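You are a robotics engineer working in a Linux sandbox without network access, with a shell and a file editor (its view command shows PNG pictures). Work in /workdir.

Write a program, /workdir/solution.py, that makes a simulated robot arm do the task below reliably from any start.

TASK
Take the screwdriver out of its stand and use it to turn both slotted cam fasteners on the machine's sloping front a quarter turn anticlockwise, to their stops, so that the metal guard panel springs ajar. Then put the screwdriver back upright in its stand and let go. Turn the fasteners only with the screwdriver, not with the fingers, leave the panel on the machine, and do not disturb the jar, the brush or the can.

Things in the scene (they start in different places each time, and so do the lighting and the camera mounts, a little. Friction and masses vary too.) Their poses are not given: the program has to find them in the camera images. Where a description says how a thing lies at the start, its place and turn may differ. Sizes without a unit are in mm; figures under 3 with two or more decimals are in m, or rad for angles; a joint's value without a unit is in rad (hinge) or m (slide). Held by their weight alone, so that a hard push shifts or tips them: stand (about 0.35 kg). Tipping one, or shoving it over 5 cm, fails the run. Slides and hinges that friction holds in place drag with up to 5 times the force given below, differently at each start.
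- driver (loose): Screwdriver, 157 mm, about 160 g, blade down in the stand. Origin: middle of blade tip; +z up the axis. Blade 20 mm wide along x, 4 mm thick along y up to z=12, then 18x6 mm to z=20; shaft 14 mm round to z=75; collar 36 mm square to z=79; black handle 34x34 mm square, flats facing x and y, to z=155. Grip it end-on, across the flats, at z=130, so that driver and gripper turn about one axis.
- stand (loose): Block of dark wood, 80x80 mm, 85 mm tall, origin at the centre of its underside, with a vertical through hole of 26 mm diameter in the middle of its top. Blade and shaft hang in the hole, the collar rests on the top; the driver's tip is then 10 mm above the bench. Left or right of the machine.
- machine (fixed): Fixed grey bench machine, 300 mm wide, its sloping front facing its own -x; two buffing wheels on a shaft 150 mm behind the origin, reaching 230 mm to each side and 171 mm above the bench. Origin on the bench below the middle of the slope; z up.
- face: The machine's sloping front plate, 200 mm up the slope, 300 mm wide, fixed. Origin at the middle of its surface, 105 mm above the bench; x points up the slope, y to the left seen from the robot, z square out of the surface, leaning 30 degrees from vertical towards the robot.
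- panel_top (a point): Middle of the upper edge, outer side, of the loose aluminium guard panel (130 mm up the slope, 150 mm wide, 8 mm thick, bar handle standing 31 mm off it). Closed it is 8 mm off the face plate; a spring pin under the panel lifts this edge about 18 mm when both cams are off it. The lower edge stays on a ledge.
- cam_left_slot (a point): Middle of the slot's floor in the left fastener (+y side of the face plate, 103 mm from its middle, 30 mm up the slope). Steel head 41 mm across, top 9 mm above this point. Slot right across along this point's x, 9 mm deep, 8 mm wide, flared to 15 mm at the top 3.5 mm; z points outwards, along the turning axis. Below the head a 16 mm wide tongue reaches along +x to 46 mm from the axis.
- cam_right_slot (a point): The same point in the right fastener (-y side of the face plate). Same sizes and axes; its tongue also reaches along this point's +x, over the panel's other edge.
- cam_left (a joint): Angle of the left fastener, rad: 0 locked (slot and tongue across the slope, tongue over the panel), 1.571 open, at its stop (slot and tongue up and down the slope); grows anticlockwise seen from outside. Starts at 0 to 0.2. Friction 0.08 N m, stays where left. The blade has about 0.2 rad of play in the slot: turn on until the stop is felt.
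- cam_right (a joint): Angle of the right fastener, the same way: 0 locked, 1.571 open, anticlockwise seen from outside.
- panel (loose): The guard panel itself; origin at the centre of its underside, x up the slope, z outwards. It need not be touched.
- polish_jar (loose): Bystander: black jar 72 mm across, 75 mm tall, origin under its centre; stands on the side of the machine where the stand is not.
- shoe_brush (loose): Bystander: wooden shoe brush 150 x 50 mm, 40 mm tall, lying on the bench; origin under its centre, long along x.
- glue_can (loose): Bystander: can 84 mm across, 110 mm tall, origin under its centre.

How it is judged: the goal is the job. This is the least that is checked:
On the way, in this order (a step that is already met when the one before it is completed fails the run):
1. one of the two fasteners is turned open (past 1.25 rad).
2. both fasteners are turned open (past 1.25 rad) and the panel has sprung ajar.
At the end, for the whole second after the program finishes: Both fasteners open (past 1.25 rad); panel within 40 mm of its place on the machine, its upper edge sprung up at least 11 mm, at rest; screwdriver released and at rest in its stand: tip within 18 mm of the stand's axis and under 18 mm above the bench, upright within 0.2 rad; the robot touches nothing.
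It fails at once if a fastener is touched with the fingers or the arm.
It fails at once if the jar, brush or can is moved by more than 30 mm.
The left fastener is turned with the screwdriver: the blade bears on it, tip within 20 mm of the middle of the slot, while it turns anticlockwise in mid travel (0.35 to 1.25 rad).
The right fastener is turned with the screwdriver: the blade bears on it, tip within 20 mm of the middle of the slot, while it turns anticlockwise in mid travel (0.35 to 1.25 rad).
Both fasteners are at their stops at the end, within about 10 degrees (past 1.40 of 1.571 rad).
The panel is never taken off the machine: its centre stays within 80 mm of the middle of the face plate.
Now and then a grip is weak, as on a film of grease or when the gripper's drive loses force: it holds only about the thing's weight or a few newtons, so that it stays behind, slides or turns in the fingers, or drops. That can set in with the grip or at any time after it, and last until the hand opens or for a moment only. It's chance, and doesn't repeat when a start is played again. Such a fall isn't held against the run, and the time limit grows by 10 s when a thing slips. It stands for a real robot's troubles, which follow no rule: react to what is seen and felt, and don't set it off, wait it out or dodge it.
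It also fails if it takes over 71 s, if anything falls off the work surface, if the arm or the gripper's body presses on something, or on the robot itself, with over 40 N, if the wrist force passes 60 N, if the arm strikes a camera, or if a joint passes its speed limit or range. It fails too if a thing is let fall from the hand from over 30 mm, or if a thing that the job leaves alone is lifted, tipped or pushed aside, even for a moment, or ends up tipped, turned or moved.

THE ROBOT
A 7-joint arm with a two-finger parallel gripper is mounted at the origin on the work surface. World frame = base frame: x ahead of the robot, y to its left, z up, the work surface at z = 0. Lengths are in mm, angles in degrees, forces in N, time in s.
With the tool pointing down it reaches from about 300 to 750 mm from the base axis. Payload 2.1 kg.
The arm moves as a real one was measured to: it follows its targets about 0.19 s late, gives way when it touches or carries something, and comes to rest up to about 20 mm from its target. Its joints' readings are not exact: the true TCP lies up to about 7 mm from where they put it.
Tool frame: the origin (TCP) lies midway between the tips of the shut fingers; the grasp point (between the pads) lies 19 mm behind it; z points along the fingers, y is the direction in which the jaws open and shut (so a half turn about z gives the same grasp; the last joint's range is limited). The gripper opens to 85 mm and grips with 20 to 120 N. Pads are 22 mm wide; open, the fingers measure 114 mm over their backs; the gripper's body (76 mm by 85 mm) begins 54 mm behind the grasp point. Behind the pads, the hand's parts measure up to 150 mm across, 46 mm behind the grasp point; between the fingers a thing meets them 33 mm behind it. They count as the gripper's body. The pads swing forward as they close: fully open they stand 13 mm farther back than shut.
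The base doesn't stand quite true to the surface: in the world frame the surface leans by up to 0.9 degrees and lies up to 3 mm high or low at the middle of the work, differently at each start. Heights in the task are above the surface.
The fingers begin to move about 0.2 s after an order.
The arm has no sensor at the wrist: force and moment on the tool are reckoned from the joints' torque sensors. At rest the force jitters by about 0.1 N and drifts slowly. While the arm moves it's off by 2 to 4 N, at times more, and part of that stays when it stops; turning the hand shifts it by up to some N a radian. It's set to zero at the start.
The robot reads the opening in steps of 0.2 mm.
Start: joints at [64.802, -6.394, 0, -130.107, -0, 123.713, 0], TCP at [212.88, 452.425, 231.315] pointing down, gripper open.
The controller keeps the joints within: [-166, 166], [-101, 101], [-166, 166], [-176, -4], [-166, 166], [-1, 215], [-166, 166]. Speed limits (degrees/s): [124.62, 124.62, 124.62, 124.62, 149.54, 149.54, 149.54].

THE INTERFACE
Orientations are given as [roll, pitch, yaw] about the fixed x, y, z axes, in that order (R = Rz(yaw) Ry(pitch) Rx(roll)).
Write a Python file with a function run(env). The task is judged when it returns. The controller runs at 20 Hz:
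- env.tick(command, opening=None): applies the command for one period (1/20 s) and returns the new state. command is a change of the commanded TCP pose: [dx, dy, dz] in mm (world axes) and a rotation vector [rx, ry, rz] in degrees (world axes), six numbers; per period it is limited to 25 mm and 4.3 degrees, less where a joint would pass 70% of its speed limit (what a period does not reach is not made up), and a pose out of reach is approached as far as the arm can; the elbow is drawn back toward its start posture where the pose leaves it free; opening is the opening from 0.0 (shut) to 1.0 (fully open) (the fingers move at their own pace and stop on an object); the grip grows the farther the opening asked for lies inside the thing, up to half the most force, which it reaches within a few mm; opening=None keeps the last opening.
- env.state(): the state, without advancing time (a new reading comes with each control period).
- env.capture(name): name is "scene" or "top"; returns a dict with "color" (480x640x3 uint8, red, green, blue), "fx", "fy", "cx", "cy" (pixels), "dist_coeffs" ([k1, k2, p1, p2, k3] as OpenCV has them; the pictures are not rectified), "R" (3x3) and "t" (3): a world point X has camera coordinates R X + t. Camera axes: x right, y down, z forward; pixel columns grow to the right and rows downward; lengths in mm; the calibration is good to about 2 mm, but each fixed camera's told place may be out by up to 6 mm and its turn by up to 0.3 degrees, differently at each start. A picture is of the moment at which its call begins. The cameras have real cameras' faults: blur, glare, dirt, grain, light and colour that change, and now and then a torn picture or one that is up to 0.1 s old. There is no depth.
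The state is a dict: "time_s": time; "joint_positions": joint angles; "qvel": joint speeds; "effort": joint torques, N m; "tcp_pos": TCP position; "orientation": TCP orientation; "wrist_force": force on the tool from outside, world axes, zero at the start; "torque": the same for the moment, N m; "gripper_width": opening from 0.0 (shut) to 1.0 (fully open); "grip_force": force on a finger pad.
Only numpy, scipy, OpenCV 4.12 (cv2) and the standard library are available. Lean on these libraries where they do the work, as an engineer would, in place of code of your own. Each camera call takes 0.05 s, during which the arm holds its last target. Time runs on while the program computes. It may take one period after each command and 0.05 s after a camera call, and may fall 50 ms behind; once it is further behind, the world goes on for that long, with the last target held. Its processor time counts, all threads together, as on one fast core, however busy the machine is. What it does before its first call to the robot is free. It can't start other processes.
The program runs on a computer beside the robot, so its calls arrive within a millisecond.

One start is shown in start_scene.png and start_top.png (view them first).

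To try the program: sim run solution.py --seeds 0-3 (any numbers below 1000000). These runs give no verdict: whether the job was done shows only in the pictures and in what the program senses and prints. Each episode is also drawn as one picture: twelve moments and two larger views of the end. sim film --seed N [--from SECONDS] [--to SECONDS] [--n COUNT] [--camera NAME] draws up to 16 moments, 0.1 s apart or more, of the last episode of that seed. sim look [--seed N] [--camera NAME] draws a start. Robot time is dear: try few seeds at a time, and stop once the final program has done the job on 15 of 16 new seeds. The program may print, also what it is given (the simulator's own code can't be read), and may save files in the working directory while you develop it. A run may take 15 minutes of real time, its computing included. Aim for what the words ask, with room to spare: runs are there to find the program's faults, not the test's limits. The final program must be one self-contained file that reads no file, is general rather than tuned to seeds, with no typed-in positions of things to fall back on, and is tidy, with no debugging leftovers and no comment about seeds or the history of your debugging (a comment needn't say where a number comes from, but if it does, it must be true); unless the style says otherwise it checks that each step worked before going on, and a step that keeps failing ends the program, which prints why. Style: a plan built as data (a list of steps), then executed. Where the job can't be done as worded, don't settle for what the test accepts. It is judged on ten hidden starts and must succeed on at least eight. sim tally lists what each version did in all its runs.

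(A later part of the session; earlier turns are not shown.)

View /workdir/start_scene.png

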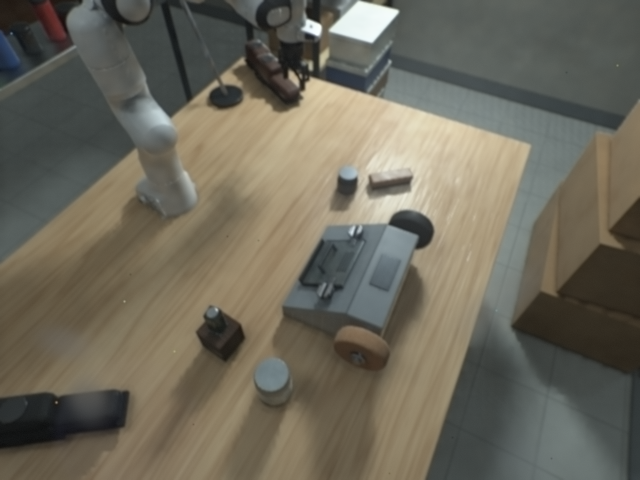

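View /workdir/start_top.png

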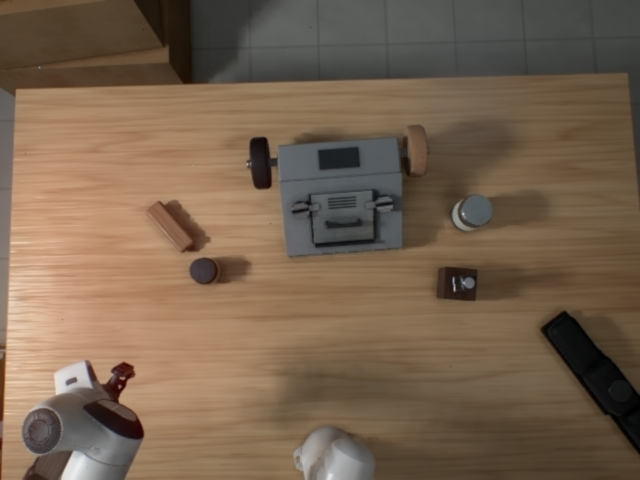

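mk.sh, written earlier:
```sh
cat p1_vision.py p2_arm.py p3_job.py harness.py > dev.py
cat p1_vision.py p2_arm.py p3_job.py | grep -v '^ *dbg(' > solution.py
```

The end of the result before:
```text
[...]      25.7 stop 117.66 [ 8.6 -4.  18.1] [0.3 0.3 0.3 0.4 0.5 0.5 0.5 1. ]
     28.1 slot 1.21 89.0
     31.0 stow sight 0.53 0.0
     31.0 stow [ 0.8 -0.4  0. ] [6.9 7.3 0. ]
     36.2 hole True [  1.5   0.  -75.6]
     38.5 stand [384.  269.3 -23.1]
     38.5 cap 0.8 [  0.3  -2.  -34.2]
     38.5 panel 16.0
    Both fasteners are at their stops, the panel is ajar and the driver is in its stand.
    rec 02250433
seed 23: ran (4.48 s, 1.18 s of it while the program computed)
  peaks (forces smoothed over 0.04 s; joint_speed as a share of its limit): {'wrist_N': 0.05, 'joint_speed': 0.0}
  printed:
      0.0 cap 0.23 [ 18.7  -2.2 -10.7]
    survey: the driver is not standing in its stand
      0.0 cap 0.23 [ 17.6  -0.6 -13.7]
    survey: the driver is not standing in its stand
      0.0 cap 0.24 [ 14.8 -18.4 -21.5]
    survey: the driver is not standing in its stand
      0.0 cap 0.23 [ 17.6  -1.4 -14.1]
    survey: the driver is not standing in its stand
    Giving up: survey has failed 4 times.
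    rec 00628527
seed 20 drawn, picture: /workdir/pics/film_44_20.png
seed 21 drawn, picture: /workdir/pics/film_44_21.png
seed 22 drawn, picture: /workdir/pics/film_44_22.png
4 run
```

```bash
cd /workdir; cat p1_vision.py; cat util.py; cat harness.py; cat mk.sh
```

```bash
cd /workdir; cat p2_arm.py p3_job.py
```

```text
"""Open two cam fasteners with a screwdriver, then put the screwdriver back.

Things are found by fitting their edges to the pictures. Neither the cameras nor the joint
readings are exact enough to hit a slot, so before each insertion the held driver is sighted
in the same pictures as its target; touch then tells whether it went in.
Lengths are in mm, angles in degrees, forces in N.
"""
from collections import Counter, deque, namedtuple

import cv2
import numpy as np
from scipy import ndimage
from scipy.optimize import least_squares
from scipy.spatial.transform import Rotation

cv2.setNumThreads(1)
norm = np.linalg.norm
X, Y, Z = np.eye(3)


class StepFailed(Exception):
    """A step did not work; it may be tried again."""


class WeakGrip(StepFailed):
    """The fingers have lost their force."""


class BadHold(StepFailed):
    """The driver is in the hand, but not held well enough to work with."""


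class Dropped(StepFailed):
    """The driver is not in the hand."""


# ---------------------------------------------------------------- geometry

def rot(vector):
    return Rotation.from_rotvec(vector, degrees=True).as_matrix()


def rotvec(matrix):
    return Rotation.from_matrix(matrix).as_rotvec(degrees=True)


def span(low, high, step):
    return np.arange(low, high + step / 2, step)


def lattice(xs, ys, zs=(0.0,)):
    return np.stack(np.meshgrid(xs, ys, zs, indexing="ij"), -1).reshape(-1, 3)


def rect(x0, x1, y0, y1, z):
    return np.array([[x0, y0, z], [x1, y0, z], [x1, y1, z], [x0, y1, z]], float)


def box(half_x, half_y, z0, z1):
    return lattice([-half_x, half_x], [-half_y, half_y], [z0, z1]).astype(float)


def circle(radius, z, count=16):
    a = np.arange(count) * 2 * np.pi / count
    return np.c_[radius * np.cos(a), radius * np.sin(a), np.full(count, z)]


def loop(corners):
    return list(zip(corners, np.roll(corners, -1, 0)))


def edge_points(lines, step):
    """Points about `step` apart along line segments, and the lines' directions there."""
    points, directions = [], []
    for a, b in lines:
        count = max(1, int(norm(b - a) / step))
        points.append(a + np.outer((np.arange(count) + 0.5) / count, b - a))
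        directions.append(np.tile((b - a) / norm(b - a), (count, 1)))
    return np.vstack(points), np.vstack(directions)


def place(pose, points):
    """Points of a thing that stands on the bench at pose (x, y, yaw), in the world."""
    return points @ rot(Z * pose[2]).T + np.r_[pose[:2], 0]


FACE = rot(-30 * Y)


def on_face(points):
    """Points of the face plate in the machine's frame."""
    return np.asarray(points, float) @ FACE.T + 105 * Z


# Sizes that the task does not give (housing top, label, slot height) are measured in pictures.
SLOT_FLOOR = 16.0
SLOT_DEPTH = 9.0
SLOTS = {"left": (30, 103), "right": (30, -103)}
HOUSING = (loop(on_face(rect(-100, 100, -148.7, 148.7, 0)))
           + loop(rect(86.6, 179, -148, 148, 155))[:3])
PANEL = loop(on_face(rect(-65.5, 65, -75, 75, 8)))
LABEL = loop(rect(110, 160, -50, 50, 156))
STAND_TOP = 85.0
STAND = box(40, 40, 0, STAND_TOP)
TIP_IN_STAND = 10.0
GRIP_HEIGHT = 134.0     # grasp point above the tip; leaves room behind the handle's end
HANDLE_WIDTH = 34.0
DRIVER = [box(10, 2, 0, 12), box(9, 3, 12, 20), np.r_[circle(7, 20, 12), circle(7, 75, 12)],
          box(17, 17, 75, 79), np.r_[box(17, 13, 79, 155), box(13, 17, 79, 155)]]
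FINGERS = np.r_[box(13, 27, 112, 155), box(20, 62, 175, 215)]


# ---------------------------------------------------------------- pictures

BLEED = 0.5             # pixels by which the bright bench eats into darker things


def sample(image, pixels):
    return cv2.remap(image, pixels.astype(np.float32), None, cv2.INTER_LINEAR,
                     borderMode=cv2.BORDER_REPLICATE)


class View:
    """Several shots from one camera, merged and rid of lens distortion."""

    def __init__(self, shots):
        first = shots[0]
        lens = np.array([[first["fx"], 0, first["cx"]], [0, first["fy"], first["cy"]], [0, 0, 1]])
        R, t = np.asarray(first["R"]), np.asarray(first["t"])
        self.matrix, self.column, self.eye = lens @ R, lens @ t, -R.T @ t
        stack = np.array([shot["color"] for shot in shots])
        # Leaving out the extremes of each pixel gets rid of a torn shot.
        rgb = (stack.sum(0, np.float32) - stack.max(0) - stack.min(0)) / (len(shots) - 2)
        if np.any(first["dist_coeffs"]):
            rgb = cv2.undistort(rgb, lens, np.asarray(first["dist_coeffs"]))
        self.rgb = rgb
        self.log = cv2.log(rgb + np.float32(0.15 * rgb.mean() + 1))
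        smooth = cv2.GaussianBlur(self.log, (0, 0), 0.7)
        gx, gy = (cv2.Sobel(smooth, -1, k, 1 - k, scale=1 / 8) for k in (1, 0))
        xx, xy, yy = (cv2.transform(g, np.ones((1, 3))) for g in (gx * gx, gx * gy, gy * gy))
        # Edge direction as a doubled angle; the length saturates at 1 for clear edges.
        self.edges = cv2.merge([k / (xx + yy + 0.05 ** 2) for k in (xx - yy, 2 * xy)])
        # The bench is bright and orange; a narrow thing in front of it is darker or else greyer.
        soft = cv2.GaussianBlur(rgb, (0, 0), 0.6)
        shares = []
        for cue in (soft[..., 0] - 0.4 * soft[..., 2], soft[..., 0] - 0.85 * soft[..., 2]):
            bench = cv2.morphologyEx(cv2.blur(cue, (3, 3)), cv2.MORPH_CLOSE, np.ones((45, 45), np.uint8))
            shares.append(cue / np.maximum(bench, 1))
        wood = np.minimum(shares[0], 0.15 + 0.9 * shares[1])
        self.in_front = np.clip((0.9 - wood) / 0.25, 0, 1)
        gx, gy = (cv2.Sobel(wood, -1, k, 1 - k, scale=1 / 8) for k in (1, 0))
        self.to_wood = cv2.merge([g / (cv2.magnitude(gx, gy) + 0.05) for g in (gx, gy)])

    def project(self, points):
        h = points @ self.matrix.T + self.column
        return h[..., :2] / h[..., 2:]

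    def project_all(self, points, shifts):
        """Pixels of the points, a row for each shift."""
        h = np.float32(shifts @ self.matrix.T + self.column)[:, None] + np.float32(points @ self.matrix.T)
        return h[..., :2] / h[..., 2:]

    def normals(self, points, directions):
        d = self.project(points + directions) - self.project(points)
        return np.c_[-d[:, 1], d[:, 0]] / norm(d, axis=1, keepdims=True)

    def hull(self, points):
        """Indices of the points on the outline of a convex body."""
        return cv2.convexHull(self.project(points).astype(np.float32), returnPoints=False).ravel()

    def match(self, points, directions, shifts, field=None):
        """How well the edge points lie on edges of the picture (0 to 1), for each shift."""
        n = self.normals(points + shifts.mean(0), directions)
        wanted = np.c_[n[:, 0] ** 2 - n[:, 1] ** 2, 2 * n[:, 0] * n[:, 1]]
        seen = sample(self.edges if field is None else field, self.project_all(points, shifts))
        return seen.reshape(len(shifts), -1) @ wanted.ravel().astype(np.float32) / len(points)

    def match_outline(self, points, directions, shifts):
        """The same for an outline from `hull` that has the bench outside it."""
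        outwards = -self.normals(points + shifts.mean(0), directions)
        pixels = self.project_all(points, shifts) - np.float32(BLEED * outwards)
        seen = sample(self.to_wood, pixels).reshape(len(shifts), -1)
        return seen @ outwards.ravel().astype(np.float32) / len(points)

    def match_region(self, points, directions, shifts):
        """How far such an outline has a thing just inside it and bare bench just outside."""
        outwards = -self.normals(points + shifts.mean(0), directions)
        pixels = self.project_all(points, shifts)
        inside, outside = (sample(self.in_front, pixels + np.float32(k * outwards)) for k in (-1.5, 2.5))
        return (inside - outside).mean(1)

    def nearest_edges(self, points, directions, reach):
        """The picture's edge across each point, within `reach` pixels: place, normal, weight."""
        pixels, n = self.project(points), self.normals(points, directions)
        steps = span(-reach - 1, reach + 1, 0.25)
        along = np.c_[n[:, 1], -n[:, 0]]
        profile = sum(sample(self.rgb, (pixels + k * along)[:, None] + steps[:, None] * n[:, None])
                      for k in (-1, 0, 1)) / 3
        slope = 4 * norm(ndimage.gaussian_filter1d(profile, 2.5, axis=1, order=1), axis=2)
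        slope /= profile.mean((1, 2))[:, None] + 5
        peaks = slope * (slope == ndimage.maximum_filter1d(slope, 3, axis=1))
        i = np.argmax((peaks * np.exp(-0.35 * (steps / reach) ** 2))[:, 3:-3], 1) + 3
        rows = np.arange(len(points))
        a, b, c = (slope[rows, i + k] for k in (-1, 0, 1))
        offset = steps[i] + 0.25 * np.clip(0.5 * (a - c) / np.minimum(a - 2 * b + c, -1e-9), -1, 1)
        return pixels + offset[:, None] * n, n, peaks[rows, i] / np.hypot(b, 0.06)


def fit_edges(models, start, reaches, prior=lambda p: []):
    """Refine parameters so that edges fit; a model is (view, parameters -> points, directions)."""
    for reach in reaches:
        found = [view.nearest_edges(*edges(start), reach) for view, edges in models]

        def misfit(p):
            return np.concatenate([w * ((view.project(edges(p)[0]) - pixels) * n).sum(1)
                                   for (view, edges), (pixels, n, w) in zip(models, found)]
                                  + [prior(p)])

        start = least_squares(misfit, start, loss="soft_l1", f_scale=0.3, max_nfev=6).x
    return start


def search_pose(view, lines_at, around, reach, step, yaws, field=None):
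    """Best (score, pose) on a grid of places and yaws, for a thing standing on the bench."""
    shifts = lattice(span(-reach, reach, step), span(-reach, reach, step))
    best = (-1.0, None)
    for yaw in yaws:
        pose = np.r_[around[:2], yaw]
        points, directions = lines_at(pose)
        scores = view.match(place(pose, points), directions @ rot(Z * yaw).T, shifts, field)
        if scores.max() > best[0]:
            best = (scores.max(), pose + shifts[scores.argmax()])
    return best


def refine_pose(view, model, pose, keep_yaw=False):
    points, directions = model
    full = lambda p: np.r_[p, pose[len(p):]]
    edges = lambda p: (place(full(p), points), directions @ rot(Z * full(p)[2]).T)
    return full(fit_edges([(view, edges)], pose[:2] if keep_yaw else pose, (2, 1.5, 1.5)))


# ---------------------------------------------------------------- finding things
# Each camera is out by some mm of its own, so a thing has one pose per camera.

def find_machine(views):
    top, scene = views["top"], views["scene"]
    sparse = edge_points(HOUSING + PANEL + LABEL, 25)
    _, pose = search_pose(top, lambda _: sparse, (575, 0), 270, 10, span(-40, 40, 5),
                          cv2.GaussianBlur(top.edges, (0, 0), 2.5))
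    score, pose = search_pose(top, lambda _: sparse, pose, 12, 2, pose[2] + span(-4, 4, 1))
    if score < 0.3:
        raise StepFailed("the machine is not to be seen")
    pose = refine_pose(top, edge_points(HOUSING + PANEL + LABEL, 8), pose)
    side = edge_points(HOUSING + [PANEL[0], PANEL[3]], 8)
    _, other = search_pose(scene, lambda _: side, pose, 26, 2, [pose[2]])
    return {"top": pose, "scene": refine_pose(scene, side, other, keep_yaw=True)}


def stand_outline(view, pose):
    return edge_points(loop(STAND[view.hull(place(pose, STAND))]), 6)


def match_stand(view, around, reach, step, yaws):
    return search_pose(view, lambda pose: stand_outline(view, pose), around, reach, step, yaws)


def refind_stand(view, pose):
    """The stand's pose now, or the old one if the stand is hidden."""
    score, found = match_stand(view, pose, 30, 2, pose[2] + span(-12, 12, 6))
    return refine_pose(view, stand_outline(view, found), found, keep_yaw=True) if score > 0.4 else pose


def find_stand(views, machine):
    """Try the stand's outline on the darkest patches of the bench."""
    xs, ys = span(200, 800, 5), span(-600, 600, 5)
    grid = lattice(xs, ys, [60.0]).reshape(len(xs), len(ys), 3)
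    red = sum(sample(view.log, view.project(grid))[..., 0] for view in views.values())
    dark = cv2.blur(red, (33, 33)) - cv2.blur(red, (13, 13))
    local = (grid - np.r_[machine[:2], 0]) @ rot(Z * machine[2])
    dark[(abs(local[..., 0] - 50) < 150) & (abs(local[..., 1]) < 165)] = 0
    peaks = (dark == ndimage.maximum_filter(dark, 15)) & (dark > 0)
    candidates = []
    for spot in grid[peaks][np.argsort(-dark[peaks])[:6]]:
        score, pose = match_stand(views["top"], spot, 24, 3, span(-45, 39, 6))
        more, other = match_stand(views["scene"], pose, 21, 3, [pose[2]])
        candidates.append((score + more, pose, other))
    score, pose, other = max(candidates, key=lambda c: c[0], default=(0, None, None))
    if score < 0.85:
        raise StepFailed("the stand is not to be seen")
    pose = refine_pose(views["top"], stand_outline(views["top"], pose), pose)
    other[2] = pose[2]
    other = refine_pose(views["scene"], stand_outline(views["scene"], other), other, keep_yaw=True)
    return {"top": pose, "scene": other}


def find_standing_driver(top, stand):
    """Contrast of the driver's bright end cap, and the driver's pose in its stand."""
    spots = lattice(span(-14, 14, 1), span(-14, 14, 1)) + np.r_[stand[:2], 0]
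    ring = lambda r: sample(top.log, top.project(spots[:, None] + circle(r, 167, 24))).mean(2)
    contrast = np.sqrt(np.maximum(ring(12) - ring(18), 0)).mean(1)
    cap = refine_pose(top, edge_points(loop(circle(15, 167)), 5), spots[contrast.argmax()], True)

    def handle(pose):
        eye = (top.eye - np.r_[pose[:2], 0]) @ rot(Z * pose[2])
        collar = [(a, b) for a, b in loop(rect(-18, 18, -18, 18, 88)) if (a + b)[:2] @ eye[:2] > 0]
        return edge_points(loop(rect(-17, 17, -17, 17, 165)) + collar, 3)

    # Two weak cues to the yaw: the handle's edges, and its bluish corners round the cap.
    by_edges = search_pose(top, handle, cap, 1, 1, stand[2] + span(-30, 30, 1.5))[1][2]
    colours = sample(top.log, top.project(place(cap, np.array([circle(r, 165, 72) for r in range(17, 22)]))))
    blue = (colours[..., 2] - colours[..., 0] - 0.15 * colours.mean(2)).mean(0)
    by_corners = -np.angle(-np.fft.rfft(np.maximum(blue, np.percentile(blue, 25)))[4], deg=True) / 4
    by_corners = stand[2] + (by_corners - stand[2] + 45) % 90 - 45
    return contrast.max(), np.r_[cap[:2], (by_edges + by_corners) / 2]


Slot = namedtuple("Slot", "contrast angle middle")


def find_slot(top, machine, side):
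    """A fastener's angle, and its slot's middle in the machine's frame, from the dark slot."""
    strip = lambda *ys: lattice(span(-15, 15, 2.5), ys)
    best = (-1.0, None, None)
    for angle in span(-10, 100, 1.5):
        turn = rot(Z * (angle - 90))
        middles = np.r_[SLOTS[side], SLOT_FLOOR] + np.outer(span(-5, 5, 0.25), turn[:, 1])

        def shade(points):
            spots = place(machine, on_face(middles[:, None] + points @ turn.T))
            return sample(top.log, top.project(spots)).mean((1, 2))

        contrast = (shade(strip(-9, -7, 7, 9)) - shade(strip(-2.5, 0, 2.5)))
        if contrast.max() > best[0]:
            best = (contrast.max(), angle, on_face(middles[contrast.argmax()]))
    return Slot(*best)


def driver_outline(view, tip, R):
    """Edge points, in its own frame, of what shows of the held driver against the background."""
    pixels = lambda points: view.project(tip + points @ R.T).astype(np.float32)
    hulls = [cv2.convexHull(pixels(part)) for part in DRIVER + [FINGERS]]
    kept = []
    for part, own in zip(DRIVER, hulls):
        points, directions = edge_points(loop(part[view.hull(tip + part @ R.T)]), 1)
        # Even spacing in the picture, twice as close on the blade.
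        steps = norm(pixels(points + directions) - pixels(points), axis=1)
        counts = np.floor(np.cumsum(steps * np.where(points[:, 2] < 20, 2, 1)))
        chosen = (np.diff(counts, prepend=0) > 0) & (points[:, 2] < 112)
        points, directions = points[chosen], directions[chosen]
        free = [all(cv2.pointPolygonTest(hull, pixel.tolist(), True) < -0.2
                    for hull in hulls if hull is not own) for pixel in pixels(points)]
        kept.append((points[free], directions[free]))
    return tuple(np.vstack(k) for k in zip(*kept))


Sighting = namedtuple("Sighting", "score tip swing")


def sight_driver(view, tip, R, jaws, reach, swings):
    """Find the held driver about (tip, R): shifted across the view, swung about the jaws' axis."""
    across = np.linalg.svd((tip - view.eye)[None])[2][1:]
    outlines = {}

    def search(measures, around, reach, step, swing):
        shape = 30 * round(swing / 30)
        if shape not in outlines:
            outlines[shape] = driver_outline(view, tip, rot(jaws * shape) @ R)
        points, directions = (k @ (rot(jaws * swing) @ R).T for k in outlines[shape])
        if len(points) < 15:
            return Sighting(0.0, around, swing)
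        tips = around + lattice(span(-reach, reach, step), span(-reach, reach, step))[:, :2] @ across
        scores = np.mean([measure(points, directions, tips) for measure in measures], 0)
        scores -= (norm(tips - around, axis=1) / 90) ** 2
        return Sighting(scores.max(), tips[scores.argmax()], swing)

    swung = lambda swing: tip + GRIP_HEIGHT * (R - rot(jaws * swing) @ R)[:, 2]
    merit = lambda sighting: sighting.score - 0.002 * abs(sighting.swing)
    rough = max((search([view.match_region, view.match_outline], swung(swing), reach, 2, swing)
                 for swing in swings), key=merit)
    fine = max((search([view.match_outline], rough.tip, 3, 0.3, rough.swing + more)
                for more in span(-2, 2, 0.5)), key=merit)
    return fine._replace(score=rough.score)


def clearest_first(backdrops, spots, R):
    """Sort spots (given handiest first) by how well the driver will show against bare bench."""
    axis = np.outer([-25, -12, 0, 12, 25, 45, 65, 85], R[:, 2])
    cost = np.linspace(0, 0.12, len(spots))
    for view, clutter in backdrops:
        cost += sample(clutter, view.project_all(axis, spots)).mean(1)
    return spots[np.argsort(cost)]


def clutter_map(view, machine):
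    """1 at and near whatever is not bare bench, else 0."""
    clutter = view.in_front.copy()
    body = np.r_[rect(-87, 180, -150, 150, 0), np.vstack(HOUSING)]
    cv2.fillConvexPoly(clutter, cv2.convexHull(np.int32(view.project(place(machine, body)))), 1)
    return cv2.blur(cv2.dilate(clutter, np.ones((9, 9), np.uint8)), (13, 13))


def panel_lift(closed, now, machine):
    """How far the panel's upper edge has risen between two top views, by its vents and rim."""
    xs, ys = span(12, 68, 1), span(-45, 45, 1.5)

    def patch(view, lift):
        points = lattice(xs + 65, ys, [8.0]) @ rot(-Y * np.degrees(lift / 130)).T - 65 * X
        pixels = view.project(place(machine, on_face(points))).reshape(len(xs), len(ys), 2)
        shade = sample(view.log, pixels).mean(2)
        return (shade - cv2.GaussianBlur(shade, (0, 0), 8)).ravel()

    lifts, before = span(0, 28, 1), patch(closed, 0)
    return lifts[np.argmax([np.corrcoef(before, patch(now, lift))[0, 1] for lift in lifts])]

import cv2,pickle,numpy as np
def load(i): return pickle.load(open(f'/workdir/data/s{i}.pkl','rb'))
def avg(cs): return np.mean([c['color'] for c in cs],0).astype(np.float32)
def crop(im,c,r,z,norm=True):
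    M=np.array([[z,0,z*(r-c[0])],[0,z,z*(r-c[1])]],float)
    o=cv2.warpAffine(im,M,(int(2*r*z),int(2*r*z)),flags=cv2.INTER_CUBIC)
    if norm:
        lo,hi=np.percentile(o,0.2),np.percentile(o,99.5); o=np.clip((o-lo)/(hi-lo),0,1)**0.6*255
    return np.ascontiguousarray(np.clip(o,0,255).astype(np.uint8)[:,:,::-1])
def grid(ims,n):
    ims=list(ims)
    while len(ims)%n: ims.append(np.zeros_like(ims[0]))
    return np.vstack([np.hstack(ims[i:i+n]) for i in range(0,len(ims),n)])
import glob,itertools
def looks(tag):
    fs=sorted(glob.glob(f'/workdir/data/i_{tag}_*.pkl'))
    R=pickle.load(open(f'/workdir/data/r_{tag}.pkl','rb'))
    sh=sum((pickle.load(open(f,'rb')) for f in fs),[]) if fs else R['shots']
    out=[]
    for t,g in itertools.groupby(sh,lambda s:s[0]):
        d={}
        for _,n,c in g: d.setdefault(n,[]).append(c)
        st=[l for l in R['log'] if l['time_s']<=t]
        out.append((t,d,st[-1] if st else None))
    return out

import pickle as _pk
np.set_printoptions(precision=1,suppress=True,linewidth=200)
_REC=dict(log=[],shots=[],marks=[]); _ENV=[None]
def dbg(*a,mark=None):
    print('%5.1f'%_ENV[0].t,*[round(float(x),2) if isinstance(x,(float,np.floating)) else x for x in a])
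    if mark: _REC['marks'].append((a[0],{k:(v.rgb.astype(np.uint8),v.matrix,v.column) for k,v in mark[0].items()},{k:tuple(v) for k,v in mark[1].items()},mark[2]))
class _Env:
    def __init__(s,e): s.e=e; s.t=0
    def state(s): return s.e.state()
    def tick(s,c,o=None):
        st=s.e.tick(c,o); s.t=st['time_s']; _REC['log'].append(dict(st,cmd=c,op=o)); return st
    def capture(s,n):
        c=s.e.capture(n); _REC['shots'].append((s.t,n,c)); return c
_run=run
def run(env):
    _ENV[0]=_Env(env)
    try: _run(_ENV[0])
    finally:
        tag='%08d'%(abs(_REC['shots'][0][2]['t'][0])*1e5); print('rec',tag)
        sh=_REC.pop('shots'); _pk.dump(_REC,open(f'/workdir/data/r_{tag}.pkl','wb'))
        for i in range(0,len(sh),40): _pk.dump(sh[i:i+40],open(f'/workdir/data/i_{tag}_{i//40}.pkl','wb'))
cat p1_vision.py p2_arm.py p3_job.py harness.py > dev.py
cat p1_vision.py p2_arm.py p3_job.py | grep -v '^ *dbg(' > solution.py
```

```text

# ---------------------------------------------------------------- the arm

PERIOD = 0.05
LAG = 4                 # periods by which the arm follows its target
TCP_TO_GRASP = 21.0     # with the fingers as far apart as the handle is wide
FULL_OPENING = 85.0
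EASING = np.r_[1, 2, 3, 3, 3, 3, 3, 2, 1] / 21
FLIP = rot(180 * X)
TRIM_LIMIT = np.r_[25, 25, 25, 5, 5, 8]


class Arm:
    """Moves the frame of the driver (origin at the tip, z up the handle), held or not.

    The arm is soft and its joints stick, so its target is the goal plus a trim that feedback
    finds. Along directions of contact the feedback is off, and the arm acts as a spring.
    """

    def __init__(self, env):
        self.env = env
        self.swing = 0.0        # the driver's turn in the fingers, about the jaws' axis
        self.guard = None       # called every period; raises if the motion must not go on
        self.read(env.state())
        self.goal, self.goal_R = self.tip, self.R
        self.sent = self.hand_pose(self.tip, self.R)
        self.past = deque([(self.tip, self.R)] * LAG, LAG)
        self.trim, self.error = np.zeros(6), np.zeros(6)

    def read(self, state):
        self.state = state
        hand = Rotation.from_euler("xyz", state["orientation"], degrees=True).as_matrix()
        self.R = hand @ FLIP @ rot(Y * self.swing)
        self.tip = state["tcp_pos"] - TCP_TO_GRASP * hand[:, 2] - GRIP_HEIGHT * self.R[:, 2]
        self.force = np.array(state["wrist_force"])
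        self.width = state["gripper_width"] * FULL_OPENING
        self.grip = state["grip_force"]
        self.twist = state["effort"][6]

    def hand_pose(self, tip, R):
        hand = R @ rot(-Y * self.swing) @ FLIP
        return tip + GRIP_HEIGHT * R[:, 2] + TCP_TO_GRASP * hand[:, 2], hand

    def set_swing(self, swing):
        """Take note of how the driver lies in the fingers; the hand stays where it is."""
        turned = self.goal_R @ rot(Y * (swing - self.swing))
        self.goal = self.goal + GRIP_HEIGHT * (self.goal_R - turned)[:, 2]
        self.goal_R, self.swing = turned, swing
        self.past.extend([(self.goal, self.goal_R)] * LAG)
        self.read(self.state)

    def rebase(self):
        """Make the present pose the goal, which takes the load off whatever is touched."""
        self.goal, self.goal_R = self.tip, self.R
        self.past.extend([(self.goal, self.goal_R)] * LAG)
        self.error = np.zeros(6)

    def tick(self, soft=None, opening=None):
        """One period. `soft` is a direction without feedback, or "all"."""
        due, due_R = self.past[0]
        error = np.r_[due - self.tip, rotvec(due_R @ self.R.T)]
        if isinstance(soft, str):
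            error[:] = self.error[:] = 0
        elif soft is not None:
            error[:3] -= soft * (error[:3] @ soft)
            self.error[:3] -= soft * (self.error[:3] @ soft)
        pace = norm(self.past[1][0] - due) + 2 * norm(rotvec(self.past[1][1] @ due_R.T))
        gain = 1 / (1 + (pace / 5) ** 2)     # at speed the error is mostly lag: leave it be
        self.trim = np.clip(self.trim + 0.19 * gain * error, -TRIM_LIMIT, TRIM_LIMIT)
        push = self.trim + gain * (0.35 * error + 0.5 * (error - self.error))
        self.error = error
        self.past.append((self.goal, self.goal_R))
        position, hand = self.hand_pose(self.goal + push[:3], rot(push[3:]) @ self.goal_R)
        step, turn = position - self.sent[0], rotvec(hand @ self.sent[1].T)
        share = 1 / max(1, norm(step) / 24, norm(turn) / 4.2)
        self.sent = self.sent[0] + share * step, rot(share * turn) @ self.sent[1]
        self.read(self.env.tick(share * np.r_[step, turn], opening))
        if self.guard:
            self.guard()

    def wait(self, seconds, soft=None, opening=None):
        for _ in range(round(seconds / PERIOD)):
            self.tick(soft, opening)

    def move(self, *tips, R=None, speed=260.0, spin=68.0, soft=None):
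        """Go through the tips to the last, rounding the corners, and turn to R on the way."""
        start_R = self.goal_R
        turn = np.zeros(3) if R is None else rotvec(R @ start_R.T)
        path = np.array([self.goal, *tips])
        lengths = np.r_[0, np.cumsum(norm(np.diff(path, axis=0), axis=1) + 1e-6)]
        count = int(max(lengths[-1] / speed, norm(turn) / spin) / PERIOD) + 2
        progress = np.pad(np.linspace(0, 1, count), (2, 4), mode="edge")
        rows = np.column_stack([np.interp(progress * lengths[-1], lengths, k) for k in path.T] + [progress])
        for row in ndimage.convolve1d(rows, EASING, axis=0, mode="nearest"):
            self.goal, self.goal_R = row[:3], rot(row[3] * turn) @ start_R
            self.tick(soft)

    def settle(self, within, patience):
        """Wait until the tip has stayed near its goal for a moment."""
        calm = 0
        for _ in range(round(patience / PERIOD)):
            before = self.tip
            self.tick()
            near = norm(self.goal - self.tip) < within and norm(self.tip - before) < 0.4 * within
            calm = calm + 1 if near else 0
            if calm == 3:
                return

    def feel_along(self, direction, distances, speeds, force):
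        """Advance until stopped by at least `force`, and say whether that happened.

        The speeds hold at the distances; the last distance is the farthest to go.
        """
        resting, gone = self.force, 0.0
        trail = deque([self.tip @ direction], 4)
        while gone < distances[-1]:
            speed = np.interp(gone, distances, speeds)
            step = speed * PERIOD * np.interp(norm(self.error[:3]), [2, 5], [1, 0.5])
            self.goal, gone = self.goal + step * direction, gone + step
            self.tick(soft=direction)
            trail.append(self.tip @ direction)
            pushed = (resting - self.force) @ direction
            if pushed > 2 * force or (pushed > force and trail[-1] - trail[0] < 1.0):
                return True
        return False


# ---------------------------------------------------------------- the job

CARRY_HEIGHT = 205.0    # of the tip; clears the fasteners, the panel's handle and the wheels
LIFT_HEIGHT = 135.0
AT_STOP = 85.0          # a slot seen at this angle or more is at its stop
STOP_TORQUE = 0.5       # N m over the torque of turning
FIRM_GRIP = 30.0
SEEN = 0.4              # least score of a sighting


def other_spots(spots):
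    """The spots that are far enough from the first for the light on the driver to differ."""
    return spots[norm(spots - spots[0], axis=1) > 45]


class Job:
    """What is known of the scene, and the steps that the plan can name."""

    def __init__(self, env):
        self.env = env
        self.arm = Arm(env)
        self.misses = dict.fromkeys(SLOTS, 0)
        self.touched = set()        # fasteners whose slots have not been seen since
        self.stop_felt = False
        self.crosswise = False      # the blade lies along the jaws' axis

    def look(self, *cameras, shots=3):
        views = {name: View([self.env.capture(name) for _ in range(shots)]) for name in cameras}
        self.arm.read(self.env.state())
        return views

    def watch_held(self):
        if self.arm.width < HANDLE_WIDTH - 6:
            raise Dropped("the driver is not between the fingers")

    def watch_grip(self):
        self.watch_held()
        if self.arm.grip < FIRM_GRIP:
            raise WeakGrip(f"the grip is down to {self.arm.grip:.0f} N")

    def check_grip(self):
        self.watch_held()
        if self.arm.grip < FIRM_GRIP:
            raise BadHold("the grip is still weak")

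    # -- looking at the scene

    def survey(self):
        views = self.look("top", "scene", shots=5)
        self.machines = find_machine(views)
        self.machine = self.machines["top"]
        self.face_R = rot(Z * self.machine[2]) @ FACE
        self.above_panel = place(self.machine, np.r_[5, 0, CARRY_HEIGHT])
        self.slots = {side: find_slot(views["top"], self.machine, side) for side in SLOTS}
        self.backdrops = {name: (view, clutter_map(view, self.machines[name]))
                          for name, view in views.items()}
        self.stands = find_stand(views, self.machine)
        self.locate_driver(views["top"], 0.25)
        on_left = self.stands["top"][1] > self.machine[1]
        self.sides = {"nearer": "left" if on_left else "right", "farther": "right" if on_left else "left"}
        dbg("survey", self.machine, self.stands["top"], self.driver, np.array([(10*k.contrast,k.angle) for k in self.slots.values()]).ravel())

    def locate_driver(self, top, least_contrast):
        contrast, self.driver = find_standing_driver(top, self.stands["top"])
        dbg("cap", contrast, self.driver - self.stands["top"])
        if contrast < least_contrast:
            raise StepFailed("the driver is not standing in its stand")
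        # The top camera gets the greater say in where the stand is.
        self.driver[:2] += 0.35 * (self.stands["scene"] - self.stands["top"])[:2]

    def check_driver_in_stand(self):
        views = self.look("top", "scene")
        self.stands = {name: refind_stand(view, self.stands[name]) for name, view in views.items()}
        dbg("stand", self.stands["top"])
        self.locate_driver(views["top"], 0.38)

    def check_panel(self):
        lift = panel_lift(self.backdrops["top"][0], self.look("top")["top"], self.machine)
        dbg("panel", lift)
        if lift < 9:
            raise StepFailed(f"the panel has risen only {lift:.0f} mm")

    # -- taking the driver

    def take_driver(self):
        arm = self.arm
        arm.guard = None
        arm.set_swing(0.0)
        spot, R = np.r_[self.driver[:2], TIP_IN_STAND], rot(Z * self.driver[2])
        if norm(arm.tip - spot) > 45:
            arm.move(spot + 75 * Z, R=R, speed=380)
            arm.settle(5, 0.8)
        arm.move(spot, R=R, speed=130)
        arm.settle(2, 0.8)
        self.grip_handle()
        self.seated = arm.tip
        # While the blade is in the hole, a failing grip is answered by putting the driver down.
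        arm.guard = lambda: arm.tip[2] < STAND_TOP - 20 and self.watch_grip()
        try:
            arm.move(np.r_[arm.goal[:2], LIFT_HEIGHT], speed=130)
        except (WeakGrip, Dropped) as trouble:
            arm.guard = None
            arm.rebase()
            if isinstance(trouble, WeakGrip):
                arm.move(self.seated + 3 * Z, speed=130)
            arm.wait(0.7, "all", 1.0)
            raise StepFailed(f"{trouble}; the driver has stayed in its stand") from None

    def grip_handle(self):
        """Close until the grip is firm and the opening shows the flats lying on the pads."""
        arm = self.arm
        allowed, before, twists = HANDLE_WIDTH + 0.4, FULL_OPENING, iter((14, -28, 14))
        for _ in range(5):
            arm.wait(0.45 if arm.width > 65 else 0.3, arm.R[:, 1], 0.0)
            arm.wait(0.5, "all")
            dbg("closed", arm.width, arm.grip, arm.tip - arm.goal, arm.force)
            self.watch_held()
            firm, width = arm.grip > FIRM_GRIP, arm.width
            if firm and width < allowed:
                return
            arm.wait(0.45, "all", 0.7)
            if firm:
                # Each squeeze turns a handle that is askew some way towards lying flat.
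                if width > before - 0.7:
                    arm.move(arm.goal + 2 * Z, R=rot(Z * next(twists, 0)) @ arm.goal_R)
                allowed, before = HANDLE_WIDTH + 1.4, width
        raise StepFailed("the handle cannot be gripped firmly across its flats")

    # -- turning a fastener

    def open_fastener(self, which):
        arm, side = self.arm, self.sides[which]
        if side in self.touched and self.is_open(side):
            return
        arm.guard = self.watch_grip
        angle = self.slots[side].angle
        R = self.face_R @ rot(Z * (angle - 90))
        error = self.sight_beside(side, R)
        ray = self.approach_slot(side, R, error)
        self.touched.add(side)
        self.stop_felt = False
        try:
            if not arm.feel_along(-ray, [15, 28, 75], [50, 26, 26], 5.5):
                raise StepFailed(f"the blade does not meet the {side} fastener")
            dbg("touch", (arm.tip + error - place(self.machine, self.slots[side].middle)) @ R)
            self.stop_felt = self.turn_to_stop(angle)
        except StepFailed:
            self.withdraw()
            raise
        self.withdraw()
        if not self.is_open(side):
            raise StepFailed(f"the {side} fastener is only at {self.slots[side].angle:.0f} degrees")

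    def is_open(self, side):
        """Look at a slot from over the panel, where the hand hides neither fastener."""
        arm = self.arm
        arm.move(np.r_[arm.goal[:2], max(arm.goal[2], CARRY_HEIGHT - 10)], self.above_panel,
                 R=self.face_R @ rot(-35 * Z))
        arm.wait(0.15)
        slot = find_slot(self.look("top")["top"], self.machine, side)
        dbg("slot", slot.contrast, slot.angle)
        self.misses[side] += slot.angle < self.slots[side].angle + 15
        self.slots[side] = slot
        self.touched.discard(side)
        if self.stop_felt:
            return slot.angle >= AT_STOP - 4 or slot.contrast < 0.12    # glare can hide the slot
        return slot.angle >= AT_STOP

    def over_machine(self, target):
        """A waypoint above the panel, if the way to the target crosses the machine."""
        over, left = self.above_panel, self.face_R[:, 1]
        return [over] if ((self.arm.goal - over) @ left) * ((target - over) @ left) < -100 else []

    def sight_beside(self, side, R):
        """Hold the driver over bare bench by a fastener; return seen tip minus reckoned tip."""
        ys = np.sign(SLOTS[side][1]) * span(150, 280, 10)
        spots = place(self.machine, lattice(span(-90, 40, 10), ys, [CARRY_HEIGHT, 240]))
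        spots = spots[norm((spots + 440 * R[:, 2])[:, :2], axis=1) > 270]   # wrist clear of the base
        spots = spots[np.argsort(norm(spots - place(self.machine, self.slots[side].middle), axis=1))]
        spots = clearest_first(self.backdrops.values(), spots, R)
        for _ in range(3):
            self.arm.move(*self.over_machine(spots[0]), spots[0], R=R)
            self.arm.settle(4, 0.8)
            error = self.triangulate_tip()
            if error is not None:
                return error
            spots = other_spots(spots)
        raise BadHold("the driver is not where the hand should hold it")

    def triangulate_tip(self):
        """Seen tip minus reckoned tip, or None if the cameras do not show the driver as held."""
        arm, views = self.arm, self.look("scene", "top")
        offset = np.r_[(self.machines["scene"] - self.machine)[:2], 0]

        def sight(R, swings):
            top = sight_driver(views["top"], arm.tip, R, arm.R[:, 1], 28, swings)
            return top, sight_driver(views["scene"], arm.tip + offset, R, arm.R[:, 1], 28, [top.swing])

        top, scene = sight(arm.R, span(-12, 12, 4))
        crosswise = [sighting.score for sighting in sight(arm.R @ rot(90 * Z), [0])]
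        rays = np.c_[top.tip - views["top"].eye, views["scene"].eye - scene.tip]
        apart = scene.tip - offset - top.tip
        along = np.linalg.lstsq(rays, apart, rcond=None)[0]
        error = top.tip + along[0] * rays[:, 0] - arm.tip
        dbg("sight", top.score, scene.score, top.score + scene.score - sum(crosswise), top.swing, error @ arm.R, norm(apart - rays @ along), mark=(views, dict(top=top, scene=scene), arm.R))
        if min(crosswise) > SEEN + 0.1 and sum(crosswise) > top.score + scene.score + 0.1:
            self.crosswise = True
            raise BadHold("the blade lies crosswise in the hand")
        if min(top.score, scene.score) < SEEN or norm(apart - rays @ along) > 10 or abs(top.swing) > 7:
            return None
        if error @ arm.R[:, 2] < -18:
            raise BadHold("the driver has slid in the fingers")
        return error

    def approach_slot(self, side, R, error):
        """Go to the top camera's line of sight to the slot: on it an error in depth is harmless."""
        mouth = place(self.machine, self.slots[side].middle) + (SLOT_DEPTH - 3) * R[:, 2]
        mouth += (0, 4, -4)[self.misses[side] % 3] * R[:, 1]
        ray = self.backdrops["top"][0].eye - mouth
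        ray /= norm(ray)
        self.arm.move(mouth - error + 42 * ray, R=R, speed=230)
        self.arm.settle(4, 0.5)
        return ray

    def turn_to_stop(self, start):
        """Turn the blade on from the slot's angle, and say whether the stop was felt."""
        arm, out = self.arm, self.face_R[:, 2]
        aim, entry = arm.goal - 2 * out, arm.tip
        angle, torques = start, []
        while angle < 135:
            step = PERIOD * min(np.interp(angle - start, [0, 8], [15, 65]), np.interp(angle, [85, 100], [65, 25]))
            # The blade need not lie on the hand's axis: yield to half of its sideways pull.
            pull = arm.tip - entry
            arm.goal = aim + 0.5 * (pull - out * (pull @ out))
            arm.goal_R, angle = rot(out * step) @ arm.goal_R, angle + step
            arm.tick("all")
            torques.append(-arm.twist)
            if angle > max(100, start + 20) and min(torques[-2:]) > np.median(torques[-24:]) + STOP_TORQUE:
                dbg("stop", angle, (arm.tip - arm.goal) @ arm.R, np.array(torques[-16::2]))
                return True
        dbg("no stop", np.array(torques[-30::2]))
        return False

    def withdraw(self):
        """Take the load off the blade, within its play in the slot, and lift it clear."""
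        arm, out = self.arm, self.face_R[:, 2]
        arm.guard = None
        arm.rebase()
        if self.stop_felt:
            arm.move(arm.goal, R=rot(-8 * out) @ arm.R, soft="all")
        arm.move(arm.goal + 40 * out, speed=150)

    # -- putting the driver back

    def stow_driver(self):
        arm = self.arm
        arm.guard = self.watch_held
        before = np.r_[self.stands["scene"][:2], STAND_TOP]
        away = (before - self.backdrops["scene"][0].eye) * [1, 1, 0]
        away /= norm(away)
        # The hole is tightest along the blade, so the blade lies across the camera's view.
        R = np.c_[np.cross(away, Z), away, Z]
        to_arm = self.seated + (STAND_TOP - TIP_IN_STAND) * Z - before
        view, seen = self.sight_over_stand(before, to_arm, R)
        pose = refind_stand(view, self.stands["scene"])
        stand = np.r_[pose[:2], STAND_TOP]
        # One camera gives only a line for the tip; its height is known unless the driver has slid.
        sighted, ray = arm.tip, seen - view.eye
        on_ray = lambda point, normal: seen + ray * ((point - seen) @ normal) / (ray @ normal)
        tip = on_ray(sighted - to_arm, Z)
        if (tip - sighted + to_arm) @ away < -14:
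            tip = on_ray(sighted - to_arm, away)
        dbg("stow", stand - before, (tip - sighted + to_arm) @ R)
        height = 42.0
        for shift in (0, 4, -4, 8, -8):
            hole = sighted + stand - tip
            arm.move(hole + shift * away + height * Z, speed=170)
            arm.settle(3, 0.6)
            touched = arm.feel_along(-Z, height + np.r_[-28, -16, 12, 24, 58, 72, 115],
                                     [50, 28, 28, 75, 75, 28, 28], 4.5)
            arm.rebase()
            depth = hole[2] - arm.tip[2]
            dbg("hole", touched, (arm.tip - hole) @ R)
            if touched and depth > 55:      # the collar is on the stand
                break
            if touched and abs(depth) > 8 and depth < 25:       # the top is not where it was thought
                tip = on_ray((STAND_TOP + sighted[2] - arm.tip[2]) * Z, Z)
            height = 20.0
            arm.move(np.r_[arm.tip[:2], (sighted + stand - tip)[2] + height], speed=120)
        else:
            raise StepFailed("the blade does not go into the stand")
        arm.guard = None
        arm.wait(0.65, "all", 1.0)
        self.driver = np.r_[arm.tip[:2], rotvec(R)[2] - 90 * self.crosswise]
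        self.stands["scene"], self.crosswise = pose, False

    def sight_over_stand(self, stand, to_arm, R):
        """Hold the driver upright near the stand; return the scene view and the tip as seen."""
        arm = self.arm
        spots = lattice(span(-60, 60, 10), span(-60, 60, 10), [60, 80, 100])
        spots = stand + spots[np.argsort(norm(spots, axis=1))]
        spots = clearest_first([self.backdrops["scene"]], spots, R) + to_arm
        if norm(arm.goal - spots[0]) > 120:
            way = [np.r_[arm.goal[:2], max(arm.goal[2], CARRY_HEIGHT - 10)], *self.over_machine(spots[0]),
                   np.r_[spots[0, :2], CARRY_HEIGHT]]
        else:
            way = [np.r_[arm.goal[:2], max(arm.goal[2], LIFT_HEIGHT)]]
        arm.move(*way, spots[0], R=R)
        for _ in range(4):
            arm.settle(4, 0.8)
            view = self.look("scene")["scene"]
            due, blade = arm.tip - to_arm, arm.R @ rot(90 * Z * self.crosswise)
            seen = sight_driver(view, due, blade, arm.R[:, 1], 28, span(-9, 9, 3))
            if seen.score < SEEN + 0.1 or abs(seen.swing) > 8:
                seen = sight_driver(view, due - 10 * Z, blade, arm.R[:, 1], 36, span(-64, 64, 4))
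            dbg("stow sight", seen.score, seen.swing, mark=(dict(scene=view), dict(scene=seen), arm.R))
            if seen.score < SEEN:
                spots = other_spots(spots)
            elif abs(seen.swing) > 3:
                arm.set_swing(arm.swing + seen.swing)
            else:
                return view, seen.tip
            arm.move(spots[0], R=R)
        raise StepFailed("the driver cannot be seen upright in the hand")

    def stand_clear(self):
        """Take the open hand up and to where it hides neither the stand nor the machine."""
        arm, stand = self.arm, self.stands["top"]
        arm.guard = None
        arm.set_swing(0.0)
        if arm.width < HANDLE_WIDTH:
            arm.wait(0.7, "all", 1.0)
        height = max(arm.goal[2], LIFT_HEIGHT - 15)
        aside = np.r_[stand[0] - 130, stand[1] + 90 * np.sign(stand[1]), height]
        arm.move(np.r_[arm.goal[:2], height], aside, R=rot(Z * self.driver[2]))
        arm.wait(0.3)


# ---------------------------------------------------------------- the plan

PLAN = [
    ("survey",),
    ("take_driver",),
    ("open_fastener", "nearer"),
    ("open_fastener", "farther"),
    ("stow_driver",),
    ("stand_clear",),
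    ("check_driver_in_stand",),
    ("check_panel",),
]
# What to do, for each kind of trouble, before the step that failed is tried again.
REMEDIES = {
    WeakGrip: [("check_grip",)],
    BadHold: [("stow_driver",), ("take_driver",)],
    Dropped: [("stand_clear",), ("check_driver_in_stand",), ("take_driver",)],
}
TRIES = 4


def run(env):
    job = Job(env)
    steps, failures = deque(PLAN), Counter()
    while steps:
        step = steps.popleft()
        try:
            getattr(job, step[0])(*step[1:])
        except StepFailed as trouble:
            job.arm.guard = None
            failures[step] += 1
            print(f"{' '.join(step)}: {trouble}")
            if failures[step] == TRIES:
                print(f"Giving up: {' '.join(step)} has failed {TRIES} times.")
                return
            remedy = REMEDIES.get(type(trouble), [])
            steps.extendleft(reversed([first for first in remedy if first != step] + [step]))
    print("Both fasteners are at their stops, the panel is ajar and the driver is in its stand.")
```

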